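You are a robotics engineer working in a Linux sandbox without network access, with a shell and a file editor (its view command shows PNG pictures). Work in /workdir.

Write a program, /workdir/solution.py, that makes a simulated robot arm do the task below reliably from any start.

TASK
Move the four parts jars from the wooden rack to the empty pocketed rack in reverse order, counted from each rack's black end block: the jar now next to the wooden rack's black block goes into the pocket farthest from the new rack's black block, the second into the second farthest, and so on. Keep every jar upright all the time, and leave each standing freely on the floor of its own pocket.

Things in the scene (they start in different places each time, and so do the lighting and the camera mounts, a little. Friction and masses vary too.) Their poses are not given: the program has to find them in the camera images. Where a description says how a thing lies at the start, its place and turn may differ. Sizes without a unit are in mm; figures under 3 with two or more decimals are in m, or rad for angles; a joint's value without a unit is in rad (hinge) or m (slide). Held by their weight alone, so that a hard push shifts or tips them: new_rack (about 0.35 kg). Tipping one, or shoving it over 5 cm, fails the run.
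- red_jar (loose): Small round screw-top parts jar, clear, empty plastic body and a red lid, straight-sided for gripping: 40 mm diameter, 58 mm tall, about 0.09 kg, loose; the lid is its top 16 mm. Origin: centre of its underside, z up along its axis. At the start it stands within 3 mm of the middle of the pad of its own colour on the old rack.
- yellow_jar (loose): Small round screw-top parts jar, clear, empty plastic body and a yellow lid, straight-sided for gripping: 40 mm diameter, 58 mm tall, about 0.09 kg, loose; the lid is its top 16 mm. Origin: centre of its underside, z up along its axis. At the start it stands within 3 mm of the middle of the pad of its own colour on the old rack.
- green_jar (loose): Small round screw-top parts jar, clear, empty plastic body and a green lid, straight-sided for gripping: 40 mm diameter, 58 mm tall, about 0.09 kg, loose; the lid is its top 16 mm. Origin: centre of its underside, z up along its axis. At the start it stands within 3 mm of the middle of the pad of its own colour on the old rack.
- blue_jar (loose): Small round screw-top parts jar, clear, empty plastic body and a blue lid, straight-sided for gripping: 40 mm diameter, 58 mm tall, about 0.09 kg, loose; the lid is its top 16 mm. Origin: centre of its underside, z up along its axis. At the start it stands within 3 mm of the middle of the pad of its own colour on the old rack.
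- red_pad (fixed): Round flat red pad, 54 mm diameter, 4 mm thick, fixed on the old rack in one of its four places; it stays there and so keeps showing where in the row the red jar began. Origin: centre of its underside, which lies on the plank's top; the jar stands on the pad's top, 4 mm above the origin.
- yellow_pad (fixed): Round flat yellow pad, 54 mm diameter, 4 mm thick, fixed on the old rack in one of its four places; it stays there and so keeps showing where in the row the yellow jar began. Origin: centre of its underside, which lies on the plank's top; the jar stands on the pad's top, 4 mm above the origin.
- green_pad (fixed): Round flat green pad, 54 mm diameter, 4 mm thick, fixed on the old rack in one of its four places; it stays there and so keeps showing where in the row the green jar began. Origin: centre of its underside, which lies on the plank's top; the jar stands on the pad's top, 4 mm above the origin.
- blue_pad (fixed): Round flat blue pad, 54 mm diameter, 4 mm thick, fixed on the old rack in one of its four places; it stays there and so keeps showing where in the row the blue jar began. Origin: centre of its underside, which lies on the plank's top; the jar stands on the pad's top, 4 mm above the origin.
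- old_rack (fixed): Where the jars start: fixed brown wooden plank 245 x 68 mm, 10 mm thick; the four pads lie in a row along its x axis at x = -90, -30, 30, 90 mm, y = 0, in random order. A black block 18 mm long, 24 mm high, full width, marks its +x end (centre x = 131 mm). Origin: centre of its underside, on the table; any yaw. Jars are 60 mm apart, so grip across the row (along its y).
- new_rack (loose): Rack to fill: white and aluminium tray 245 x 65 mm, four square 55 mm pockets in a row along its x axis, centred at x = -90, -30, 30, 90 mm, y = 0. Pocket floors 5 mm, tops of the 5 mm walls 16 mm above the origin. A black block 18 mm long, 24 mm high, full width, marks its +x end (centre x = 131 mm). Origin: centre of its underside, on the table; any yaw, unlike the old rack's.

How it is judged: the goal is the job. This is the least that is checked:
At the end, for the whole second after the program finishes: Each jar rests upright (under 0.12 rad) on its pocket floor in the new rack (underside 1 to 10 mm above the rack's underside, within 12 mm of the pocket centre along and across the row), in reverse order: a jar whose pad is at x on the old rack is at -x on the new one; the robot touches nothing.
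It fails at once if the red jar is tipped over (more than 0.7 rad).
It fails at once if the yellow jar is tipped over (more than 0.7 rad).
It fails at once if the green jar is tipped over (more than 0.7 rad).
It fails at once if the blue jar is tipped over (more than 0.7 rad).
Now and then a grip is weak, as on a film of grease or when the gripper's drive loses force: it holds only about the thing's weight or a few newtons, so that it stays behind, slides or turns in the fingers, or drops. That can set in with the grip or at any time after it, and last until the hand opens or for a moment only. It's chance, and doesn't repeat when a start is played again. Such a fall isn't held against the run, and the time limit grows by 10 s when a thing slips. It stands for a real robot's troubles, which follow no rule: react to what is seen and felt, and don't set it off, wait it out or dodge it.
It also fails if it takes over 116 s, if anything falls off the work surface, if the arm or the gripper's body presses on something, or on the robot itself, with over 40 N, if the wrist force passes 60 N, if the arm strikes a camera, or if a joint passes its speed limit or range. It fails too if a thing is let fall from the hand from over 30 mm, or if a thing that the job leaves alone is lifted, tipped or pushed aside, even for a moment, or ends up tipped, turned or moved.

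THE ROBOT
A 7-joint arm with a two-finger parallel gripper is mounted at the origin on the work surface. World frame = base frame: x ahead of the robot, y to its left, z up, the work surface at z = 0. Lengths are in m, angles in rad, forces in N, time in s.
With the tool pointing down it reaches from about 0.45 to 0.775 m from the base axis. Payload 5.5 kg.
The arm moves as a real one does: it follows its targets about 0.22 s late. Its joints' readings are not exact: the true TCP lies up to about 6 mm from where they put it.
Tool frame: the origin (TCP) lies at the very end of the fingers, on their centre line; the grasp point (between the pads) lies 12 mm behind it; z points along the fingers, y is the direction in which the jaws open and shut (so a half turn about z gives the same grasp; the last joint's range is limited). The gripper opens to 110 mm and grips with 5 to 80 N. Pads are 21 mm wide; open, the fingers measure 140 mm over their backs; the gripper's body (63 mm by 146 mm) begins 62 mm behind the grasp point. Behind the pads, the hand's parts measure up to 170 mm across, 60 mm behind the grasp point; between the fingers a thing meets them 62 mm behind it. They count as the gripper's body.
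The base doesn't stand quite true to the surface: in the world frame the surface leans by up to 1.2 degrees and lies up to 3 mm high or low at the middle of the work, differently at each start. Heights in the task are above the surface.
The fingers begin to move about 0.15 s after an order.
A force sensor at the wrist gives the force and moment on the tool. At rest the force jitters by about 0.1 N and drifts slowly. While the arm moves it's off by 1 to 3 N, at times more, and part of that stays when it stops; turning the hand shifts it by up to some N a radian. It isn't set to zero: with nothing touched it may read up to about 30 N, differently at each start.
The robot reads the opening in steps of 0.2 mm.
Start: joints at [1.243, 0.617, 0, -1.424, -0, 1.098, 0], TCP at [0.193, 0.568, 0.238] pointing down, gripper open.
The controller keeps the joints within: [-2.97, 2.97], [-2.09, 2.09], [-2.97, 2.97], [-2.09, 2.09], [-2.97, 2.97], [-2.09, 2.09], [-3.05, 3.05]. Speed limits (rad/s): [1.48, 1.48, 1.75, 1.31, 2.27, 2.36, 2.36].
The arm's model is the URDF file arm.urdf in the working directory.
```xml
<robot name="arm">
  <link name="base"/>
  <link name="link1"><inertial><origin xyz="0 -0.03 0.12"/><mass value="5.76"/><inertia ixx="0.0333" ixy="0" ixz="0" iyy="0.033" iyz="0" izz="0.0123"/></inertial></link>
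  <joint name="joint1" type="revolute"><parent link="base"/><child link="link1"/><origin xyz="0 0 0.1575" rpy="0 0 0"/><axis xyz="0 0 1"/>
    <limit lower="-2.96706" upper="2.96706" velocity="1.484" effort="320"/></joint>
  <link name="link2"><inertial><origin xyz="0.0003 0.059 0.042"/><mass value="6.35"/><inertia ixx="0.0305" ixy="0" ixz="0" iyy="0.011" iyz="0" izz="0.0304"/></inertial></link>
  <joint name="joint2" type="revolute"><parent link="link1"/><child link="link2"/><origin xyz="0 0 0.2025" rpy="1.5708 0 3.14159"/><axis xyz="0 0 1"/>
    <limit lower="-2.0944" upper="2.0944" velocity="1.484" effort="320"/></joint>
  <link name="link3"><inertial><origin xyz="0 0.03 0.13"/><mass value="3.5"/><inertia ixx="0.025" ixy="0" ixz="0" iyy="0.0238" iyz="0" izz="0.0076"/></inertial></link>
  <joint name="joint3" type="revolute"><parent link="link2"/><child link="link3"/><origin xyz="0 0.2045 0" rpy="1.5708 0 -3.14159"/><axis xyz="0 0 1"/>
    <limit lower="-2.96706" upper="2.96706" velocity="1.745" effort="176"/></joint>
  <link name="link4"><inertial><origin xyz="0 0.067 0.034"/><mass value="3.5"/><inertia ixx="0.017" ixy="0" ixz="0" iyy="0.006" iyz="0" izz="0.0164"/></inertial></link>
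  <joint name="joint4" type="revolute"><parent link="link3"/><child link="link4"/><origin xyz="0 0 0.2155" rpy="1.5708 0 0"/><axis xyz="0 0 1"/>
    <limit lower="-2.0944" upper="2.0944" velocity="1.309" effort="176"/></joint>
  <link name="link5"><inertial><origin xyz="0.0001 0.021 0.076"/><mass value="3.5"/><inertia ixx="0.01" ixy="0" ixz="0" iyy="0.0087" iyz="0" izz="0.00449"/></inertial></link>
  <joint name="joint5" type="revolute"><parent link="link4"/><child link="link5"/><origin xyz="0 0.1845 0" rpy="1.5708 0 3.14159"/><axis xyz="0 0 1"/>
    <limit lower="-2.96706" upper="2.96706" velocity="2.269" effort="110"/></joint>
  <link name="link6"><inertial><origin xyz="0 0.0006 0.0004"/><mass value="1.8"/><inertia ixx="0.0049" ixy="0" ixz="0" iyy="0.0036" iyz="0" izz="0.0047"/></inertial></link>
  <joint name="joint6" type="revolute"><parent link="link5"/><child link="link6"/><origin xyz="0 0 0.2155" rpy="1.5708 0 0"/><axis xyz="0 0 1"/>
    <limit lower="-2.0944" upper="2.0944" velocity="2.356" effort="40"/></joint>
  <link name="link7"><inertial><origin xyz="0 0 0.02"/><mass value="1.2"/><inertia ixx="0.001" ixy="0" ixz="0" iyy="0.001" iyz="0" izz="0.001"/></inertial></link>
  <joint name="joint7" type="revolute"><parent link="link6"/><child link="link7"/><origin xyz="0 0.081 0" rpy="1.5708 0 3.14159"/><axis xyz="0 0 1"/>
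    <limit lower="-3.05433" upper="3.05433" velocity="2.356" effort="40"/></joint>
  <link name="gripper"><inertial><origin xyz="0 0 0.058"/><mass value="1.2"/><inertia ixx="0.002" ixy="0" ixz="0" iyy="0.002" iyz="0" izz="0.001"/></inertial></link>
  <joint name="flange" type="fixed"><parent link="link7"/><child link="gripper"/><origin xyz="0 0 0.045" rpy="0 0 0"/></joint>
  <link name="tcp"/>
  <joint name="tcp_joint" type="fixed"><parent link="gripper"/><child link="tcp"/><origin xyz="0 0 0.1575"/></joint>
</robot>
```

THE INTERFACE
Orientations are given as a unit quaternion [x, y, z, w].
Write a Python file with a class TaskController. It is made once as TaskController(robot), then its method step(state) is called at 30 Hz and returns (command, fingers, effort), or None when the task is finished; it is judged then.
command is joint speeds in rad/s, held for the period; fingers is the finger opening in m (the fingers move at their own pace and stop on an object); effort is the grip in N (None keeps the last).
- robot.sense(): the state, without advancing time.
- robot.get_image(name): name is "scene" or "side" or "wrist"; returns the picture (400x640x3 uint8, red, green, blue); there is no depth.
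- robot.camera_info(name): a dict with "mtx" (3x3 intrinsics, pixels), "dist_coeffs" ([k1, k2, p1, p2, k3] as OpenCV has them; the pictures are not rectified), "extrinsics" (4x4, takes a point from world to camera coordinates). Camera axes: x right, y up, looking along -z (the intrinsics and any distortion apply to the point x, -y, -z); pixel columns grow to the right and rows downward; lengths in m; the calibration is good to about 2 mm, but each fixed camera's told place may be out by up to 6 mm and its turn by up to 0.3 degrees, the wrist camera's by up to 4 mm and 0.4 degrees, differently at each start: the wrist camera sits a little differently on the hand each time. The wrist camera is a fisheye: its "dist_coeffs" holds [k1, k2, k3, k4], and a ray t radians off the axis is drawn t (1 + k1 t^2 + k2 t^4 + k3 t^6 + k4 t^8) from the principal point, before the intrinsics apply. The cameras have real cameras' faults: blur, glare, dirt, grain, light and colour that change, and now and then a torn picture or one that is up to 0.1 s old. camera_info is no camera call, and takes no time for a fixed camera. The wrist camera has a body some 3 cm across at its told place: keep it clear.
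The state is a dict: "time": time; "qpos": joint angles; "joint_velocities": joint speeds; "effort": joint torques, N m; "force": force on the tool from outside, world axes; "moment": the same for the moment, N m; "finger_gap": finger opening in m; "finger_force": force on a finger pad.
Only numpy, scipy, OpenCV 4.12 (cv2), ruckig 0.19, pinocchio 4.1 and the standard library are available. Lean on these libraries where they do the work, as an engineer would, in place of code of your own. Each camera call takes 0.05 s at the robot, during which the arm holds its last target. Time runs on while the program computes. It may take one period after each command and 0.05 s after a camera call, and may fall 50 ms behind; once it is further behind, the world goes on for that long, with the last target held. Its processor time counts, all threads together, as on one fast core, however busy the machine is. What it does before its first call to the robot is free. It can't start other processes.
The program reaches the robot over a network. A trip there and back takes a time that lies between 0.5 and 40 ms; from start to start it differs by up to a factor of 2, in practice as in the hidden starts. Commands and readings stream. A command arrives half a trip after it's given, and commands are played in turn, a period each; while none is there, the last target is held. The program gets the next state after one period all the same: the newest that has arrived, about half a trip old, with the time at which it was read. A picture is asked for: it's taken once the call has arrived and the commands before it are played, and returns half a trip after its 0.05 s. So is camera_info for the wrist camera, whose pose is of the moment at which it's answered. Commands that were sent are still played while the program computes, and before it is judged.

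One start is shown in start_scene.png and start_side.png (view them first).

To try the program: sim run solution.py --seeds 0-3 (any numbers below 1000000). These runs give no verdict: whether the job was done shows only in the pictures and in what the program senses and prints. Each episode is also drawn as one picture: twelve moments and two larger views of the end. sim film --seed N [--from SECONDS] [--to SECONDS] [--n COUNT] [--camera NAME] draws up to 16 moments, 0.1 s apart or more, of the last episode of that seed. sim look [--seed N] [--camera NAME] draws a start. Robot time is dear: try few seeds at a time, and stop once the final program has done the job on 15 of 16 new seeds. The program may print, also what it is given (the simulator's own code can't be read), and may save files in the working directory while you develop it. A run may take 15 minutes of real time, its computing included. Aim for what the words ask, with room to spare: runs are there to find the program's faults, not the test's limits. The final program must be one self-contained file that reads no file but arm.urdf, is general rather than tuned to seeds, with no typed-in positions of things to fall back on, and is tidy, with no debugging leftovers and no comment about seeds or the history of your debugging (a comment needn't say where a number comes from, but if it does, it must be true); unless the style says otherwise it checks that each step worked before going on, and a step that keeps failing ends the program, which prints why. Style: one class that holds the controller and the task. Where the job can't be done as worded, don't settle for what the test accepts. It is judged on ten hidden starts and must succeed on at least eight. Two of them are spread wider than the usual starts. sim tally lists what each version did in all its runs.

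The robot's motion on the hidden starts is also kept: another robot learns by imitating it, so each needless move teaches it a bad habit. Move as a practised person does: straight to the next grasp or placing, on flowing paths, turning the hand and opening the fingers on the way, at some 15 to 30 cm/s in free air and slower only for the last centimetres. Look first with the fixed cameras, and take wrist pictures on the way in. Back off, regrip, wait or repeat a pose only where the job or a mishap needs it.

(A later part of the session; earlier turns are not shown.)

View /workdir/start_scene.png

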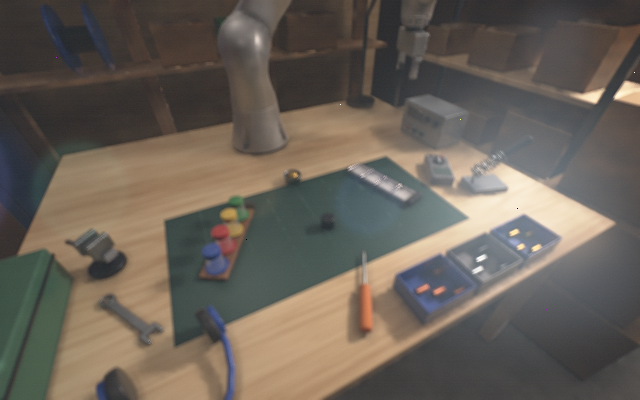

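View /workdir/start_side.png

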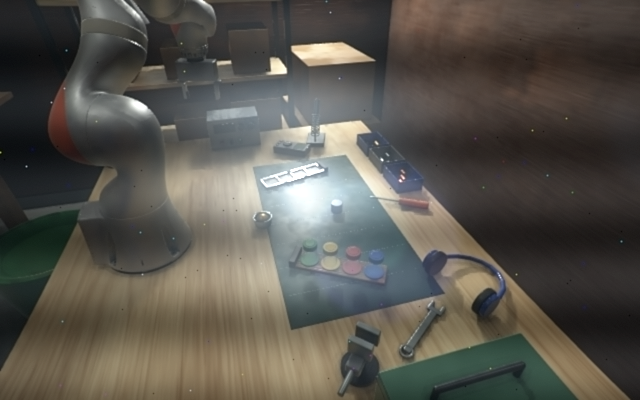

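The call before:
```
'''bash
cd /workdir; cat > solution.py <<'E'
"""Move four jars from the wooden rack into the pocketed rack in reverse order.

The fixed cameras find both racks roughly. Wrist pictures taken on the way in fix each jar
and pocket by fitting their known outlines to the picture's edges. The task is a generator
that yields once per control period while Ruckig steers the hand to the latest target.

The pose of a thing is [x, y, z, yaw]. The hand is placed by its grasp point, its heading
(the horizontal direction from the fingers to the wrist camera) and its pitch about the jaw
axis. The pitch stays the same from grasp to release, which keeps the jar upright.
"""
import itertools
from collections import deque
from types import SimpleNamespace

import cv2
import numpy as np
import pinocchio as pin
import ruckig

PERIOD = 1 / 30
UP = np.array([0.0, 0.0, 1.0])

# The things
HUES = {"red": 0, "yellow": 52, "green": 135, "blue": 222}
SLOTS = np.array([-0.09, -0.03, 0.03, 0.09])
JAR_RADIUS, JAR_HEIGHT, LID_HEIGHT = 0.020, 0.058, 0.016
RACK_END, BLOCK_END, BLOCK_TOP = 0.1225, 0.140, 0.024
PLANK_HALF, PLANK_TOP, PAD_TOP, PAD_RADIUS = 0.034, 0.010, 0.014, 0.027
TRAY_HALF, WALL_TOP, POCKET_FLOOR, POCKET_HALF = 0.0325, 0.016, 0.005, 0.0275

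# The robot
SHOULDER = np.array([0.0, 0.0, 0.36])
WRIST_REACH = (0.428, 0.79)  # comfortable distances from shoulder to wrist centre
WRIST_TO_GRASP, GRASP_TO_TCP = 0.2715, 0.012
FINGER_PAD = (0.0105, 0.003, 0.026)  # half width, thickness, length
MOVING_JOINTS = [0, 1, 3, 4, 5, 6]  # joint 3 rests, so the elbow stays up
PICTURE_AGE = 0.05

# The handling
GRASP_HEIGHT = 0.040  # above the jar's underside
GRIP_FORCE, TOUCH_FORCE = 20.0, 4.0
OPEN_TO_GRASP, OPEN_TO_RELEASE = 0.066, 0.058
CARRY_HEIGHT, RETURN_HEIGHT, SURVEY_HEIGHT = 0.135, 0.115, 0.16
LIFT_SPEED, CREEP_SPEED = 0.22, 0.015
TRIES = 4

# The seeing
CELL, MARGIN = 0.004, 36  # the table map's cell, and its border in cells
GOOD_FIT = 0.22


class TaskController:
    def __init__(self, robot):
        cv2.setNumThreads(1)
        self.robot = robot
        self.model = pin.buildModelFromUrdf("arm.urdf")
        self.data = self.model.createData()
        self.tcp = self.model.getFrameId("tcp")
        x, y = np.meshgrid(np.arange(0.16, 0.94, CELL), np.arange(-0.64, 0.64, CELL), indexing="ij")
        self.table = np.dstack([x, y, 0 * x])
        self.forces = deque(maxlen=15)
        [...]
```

View /workdir/pics/a.png

```text
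seed 0: ran (37.47 s, 0.12 s of it while the program computed)
   {'wrist_N': 36.27, 'joint_speed': 0.37}
    The wrist camera sees a black block at the other end; changing pocket.
    All four jars stand in their pockets.
seed 1: ran (28.85 s, 0.17 s of it while the program computed)
   {'wrist_N': 39.12, 'joint_speed': 0.36}
    All four jars stand in their pockets.
2 run
seed 1 drawn, picture: /workdir/pics/film_40_1.png
seed 0
0.00 v0 calibrate_wrist_camera 168 [ 3.3 -2.5 -2.   0. ] [ 3.3 -2.5 -2.   0. ] 0.52
0.00 survey -0.49 -0.08 ['blue', 'yellow', 'green', 'red']
0.00 pick red [  5.  -96.6   0. ]
2.68 v3 see_rack 110 [487.5 291.1   4.8  91.8] [ 5.  -8.8  2.3  4.7] 0.59
2.68 v3 see_rack 51 [486.9 292.8   4.8  91.8] [-0.6  1.7  0.   0. ] 0.04
2.68 v3 see_lid 60 [574.9 296.7  18.8   0. ] [-2.2 -2.7  0.   0. ] 0.39
3.98 picked True 0.039713000000000005 19.996019303798676
6.98 v4 see_pocket 60 [ 463.8 -241.9   76.4    0. ] [0.6 2.3 5.1 0. ] 0.49
6.98 v4 see_rack 108 [ 474.3 -156.7    1.7 1428. ] [  2.1  -0.5   0.5 -27.4] 0.40
6.98 v4 see_rack 49 [ 473.2 -155.     1.7 1428. ] [-1.2  1.7  0.   0. ] 0.17
6.98 inhand [ 2.4  0.3 42.9] True -2.04 0.43
8.45 v5 see_pocket 60 [487.1 -70.9  81.9   0. ] [0.3 1.2 7.1 0. ] 0.45
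8.45 v5 see_rack 165 [ 472.9 -156.8    3.2 1423.7] [-1.4 -0.1  1.4 -4.4] 0.37
8.45 inhand [ 1.3  0.1 40.9] True -2.04 0.43
9.75 touch True -3.3
9.98 v6 see_lid 60 [486.4 -70.    8.2   0. ] [ 0.2 -2.3  0.   0. ] 0.30
9.98 pick green [  5.3 -98.4   0. ]
12.55 v7 see_rack 138 [487.8 291.    6.2  90.4] [ 0.3 -0.   1.4 -1.3] 0.52
12.55 v7 see_lid 60 [516.6 293.7  20.2   0. ] [-1.1 -0.1  0.   0. ] 0.24
13.55 picked True 0.039713000000000005 19.99337375164032
16.15 v8 see_pocket 60 [ 478.9 -124.1   81.2    0. ] [0.2 1.3 5.6 0. ] 0.44
16.15 v8 see_rack 171 [ 473.1 -158.3    2.5 1423.7] [ 0.2 -1.5 -0.7  0. ] 0.35
16.15 inhand [ 1.3 -0.  42.4] True -2.04 0.43
17.32 touch True -3.3
17.55 v9 see_lid 60 [ 477.4 -130.7    7.5    0. ] [-0.1 -2.1 -0.   0. ] 0.28
17.55 pick yellow [  5.2 -98.4   0. ]
20.41 v10 see_rack 146 [488.3 290.6   6.6  92.6] [ 0.5 -0.4  0.4  2.2] 0.60
20.41 v10 see_lid 60 [457.1 287.4  20.6   0. ] [-1.3 -0.4  0.   0. ] 0.31
21.44 picked True 0.039713000000000005 19.993194937705994
24.38 v11 see_pocket 60 [ 469.8 -184.9   82.     0. ] [-0.1  1.3  6.1  0. ] 0.42
24.38 v11 see_rack 170 [ 473.3 -161.3    2.2 1423.7] [ 0.2 -3.  -0.3  0. ] 0.33
24.38 inhand [ 1.3 -0.3 41.9] True -2.04 0.43
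25.68 touch True -2.4
25.91 v12 see_lid 60 [ 469.2 -192.4    7.2    0. ] [ 0.3 -1.4 -0.   0. ] 0.25
25.91 pick blue [  5.3 -98.4   0. ]
29.14 v13 see_rack 114 [488.2 289.8   6.4  92.6] [-0.1 -0.8 -0.3  0. ] 0.65
29.14 v13 see_lid 60 [395.9 281.3  20.4   0. ] [-2.7 -0.2  0.   0. ] 0.35
30.13 picked True 0.039713000000000005 19.9928417801857
33.43 v14 see_pocket 60 [ 461.8 -245.9   72.4    0. ] [0.7 3.  1.7 0. ] 0.54
33.43 v14 see_rack 108 [ 474.6 -156.7    2.  1425.7] [ 1.3  4.6 -0.3  2. ] 0.41
33.43 inhand [ 3.1  0.3 46.3] True -2.04 0.43
34.83 touch True -7.2
35.07 v15 see_lid 60 [ 461. -250.    7.    0.] [-0.5 -4.2 -0.   0. ] 0.34
seed 1
0.00 v0 calibrate_wrist_camera 168 [ 2.8  1.5 -1.4  0. ] [ 2.8  1.5 -1.4  0. ] 0.54
0.00 survey -0.13 -0.68 ['yellow', 'red', 'blue', 'green']
0.00 pick green [-19.6 -34.6   0. ]
3.94 v3 see_rack 99 [ 611.1 -115.6  -10.1 2793.2] [-7.9 -7.8 -8.1 -6.8] 0.68
3.94 v3 see_rack 51 [ 609.9 -115.4  -10.1 2793.2] [-1.2  0.3  0.   0. ] 0.48
3.94 v3 see_lid 60 [526.1 -85.9   3.9   0. ] [-0.5 -1.   0.   0. ] 0.47
5.24 picked True 0.039713000000000005 20.018998682498932
7.21 v4 see_pocket 60 [546.8 165.3  63.4   0. ] [-8.6  8.5 -3.3  0. ] 0.34
7.21 v4 see_rack 164 [ 628.5  102.4   -2.4 2554.6] [-0.5 -5.5  1.  17.4] 0.64
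7.21 v4 see_rack 49 [ 628.6  103.1   -2.4 2554.6] [0.1 0.8 0.  0. ] -0.06
7.21 inhand [11.9  2.1 51.3] True 1.86 -3.02
8.86 touch True -4.1
9.06 v5 see_lid 60 [549.7 156.    2.6   0. ] [-4.   3.8 -0.   0. ] 0.24
9.06 pick blue [-20.  -33.6   0. ]
11.05 v6 see_rack 143 [ 612.2 -112.8   -1.4 2797.5] [1.1 2.9 8.7 4.3] 0.59
11.05 v6 see_lid 60 [ 585.5 -100.4   12.6    0. ] [1.5 2.2 0.  0. ] 0.52
12.02 picked True 0.039713000000000005 20.035304725170135
13.82 v7 see_pocket 60 [602.5 118.7  71.3   0. ] [-1.5  1.7  4.5  0. ] 0.50
13.82 v7 see_rack 175 [ 629.   102.9   -3.3 2554.6] [ 0.4  0.6 -0.9  0. ] 0.59
13.82 inhand [ 2.2  0.5 43.5] True 1.86 -3.02
14.88 touch True -1.6
15.08 v8 see_lid 60 [604.9 119.3   1.7   0. ] [ 0.9 -0.2 -0.   0. ] 0.46
15.08 pick red [-19.7 -33.6   0. ]
17.04 v9 see_rack 125 [ 612.6 -112.1   -0.7 2799.6] [0.4 0.7 0.7 2.1] 0.65
17.04 v9 see_lid 60 [ 642.2 -120.8   13.3    0. ] [1.4 1.4 0.  0. ] 0.50
18.04 picked True 0.039713000000000005 20.038335621356964
19.74 v10 see_pocket 60 [652.4  85.8  71.4   0. ] [-2.   1.6  3.9  0. ] 0.54
19.74 v10 see_rack 171 [ 628.9  104.1   -4.5 2554.6] [-0.1  1.2 -1.2  0. ] 0.54
19.74 inhand [ 2.5  0.2 44.1] True 1.86 -3.02
20.71 touch True -0.4
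20.91 v11 see_lid 60 [654.5  87.3   0.5   0. ] [ 0.7 -0.1  0.   0. ] 0.48
20.91 pick yellow [-19.6 -33.6   0. ]
22.77 v12 see_rack 95 [ 614.  -111.6   -0.7 2797.9] [ 1.3  0.5  0.  -1.7] 0.60
22.77 v12 see_lid 60 [ 700.4 -139.9   13.3    0. ] [1.7 1.9 0.  0. ] 0.47
23.77 picked True 0.039713000000000005 20.038960576057434
25.40 v13 see_pocket 60 [702.3  54.2  72.3   0. ] [-2.   2.   3.5  0. ] 0.51
25.40 v13 see_rack 114 [ 628.6  106.3   -5.  2541.8] [ -0.3   2.2  -0.5 -12.8] 0.53
25.40 inhand [ 2.8  0.5 44.5] True 1.86 -3.02
26.32 touch True -0.1
26.52 v14 see_lid 60 [703.5  55.6   0.    0. ] [0.6 0.1 0.  0. ] 0.46
```

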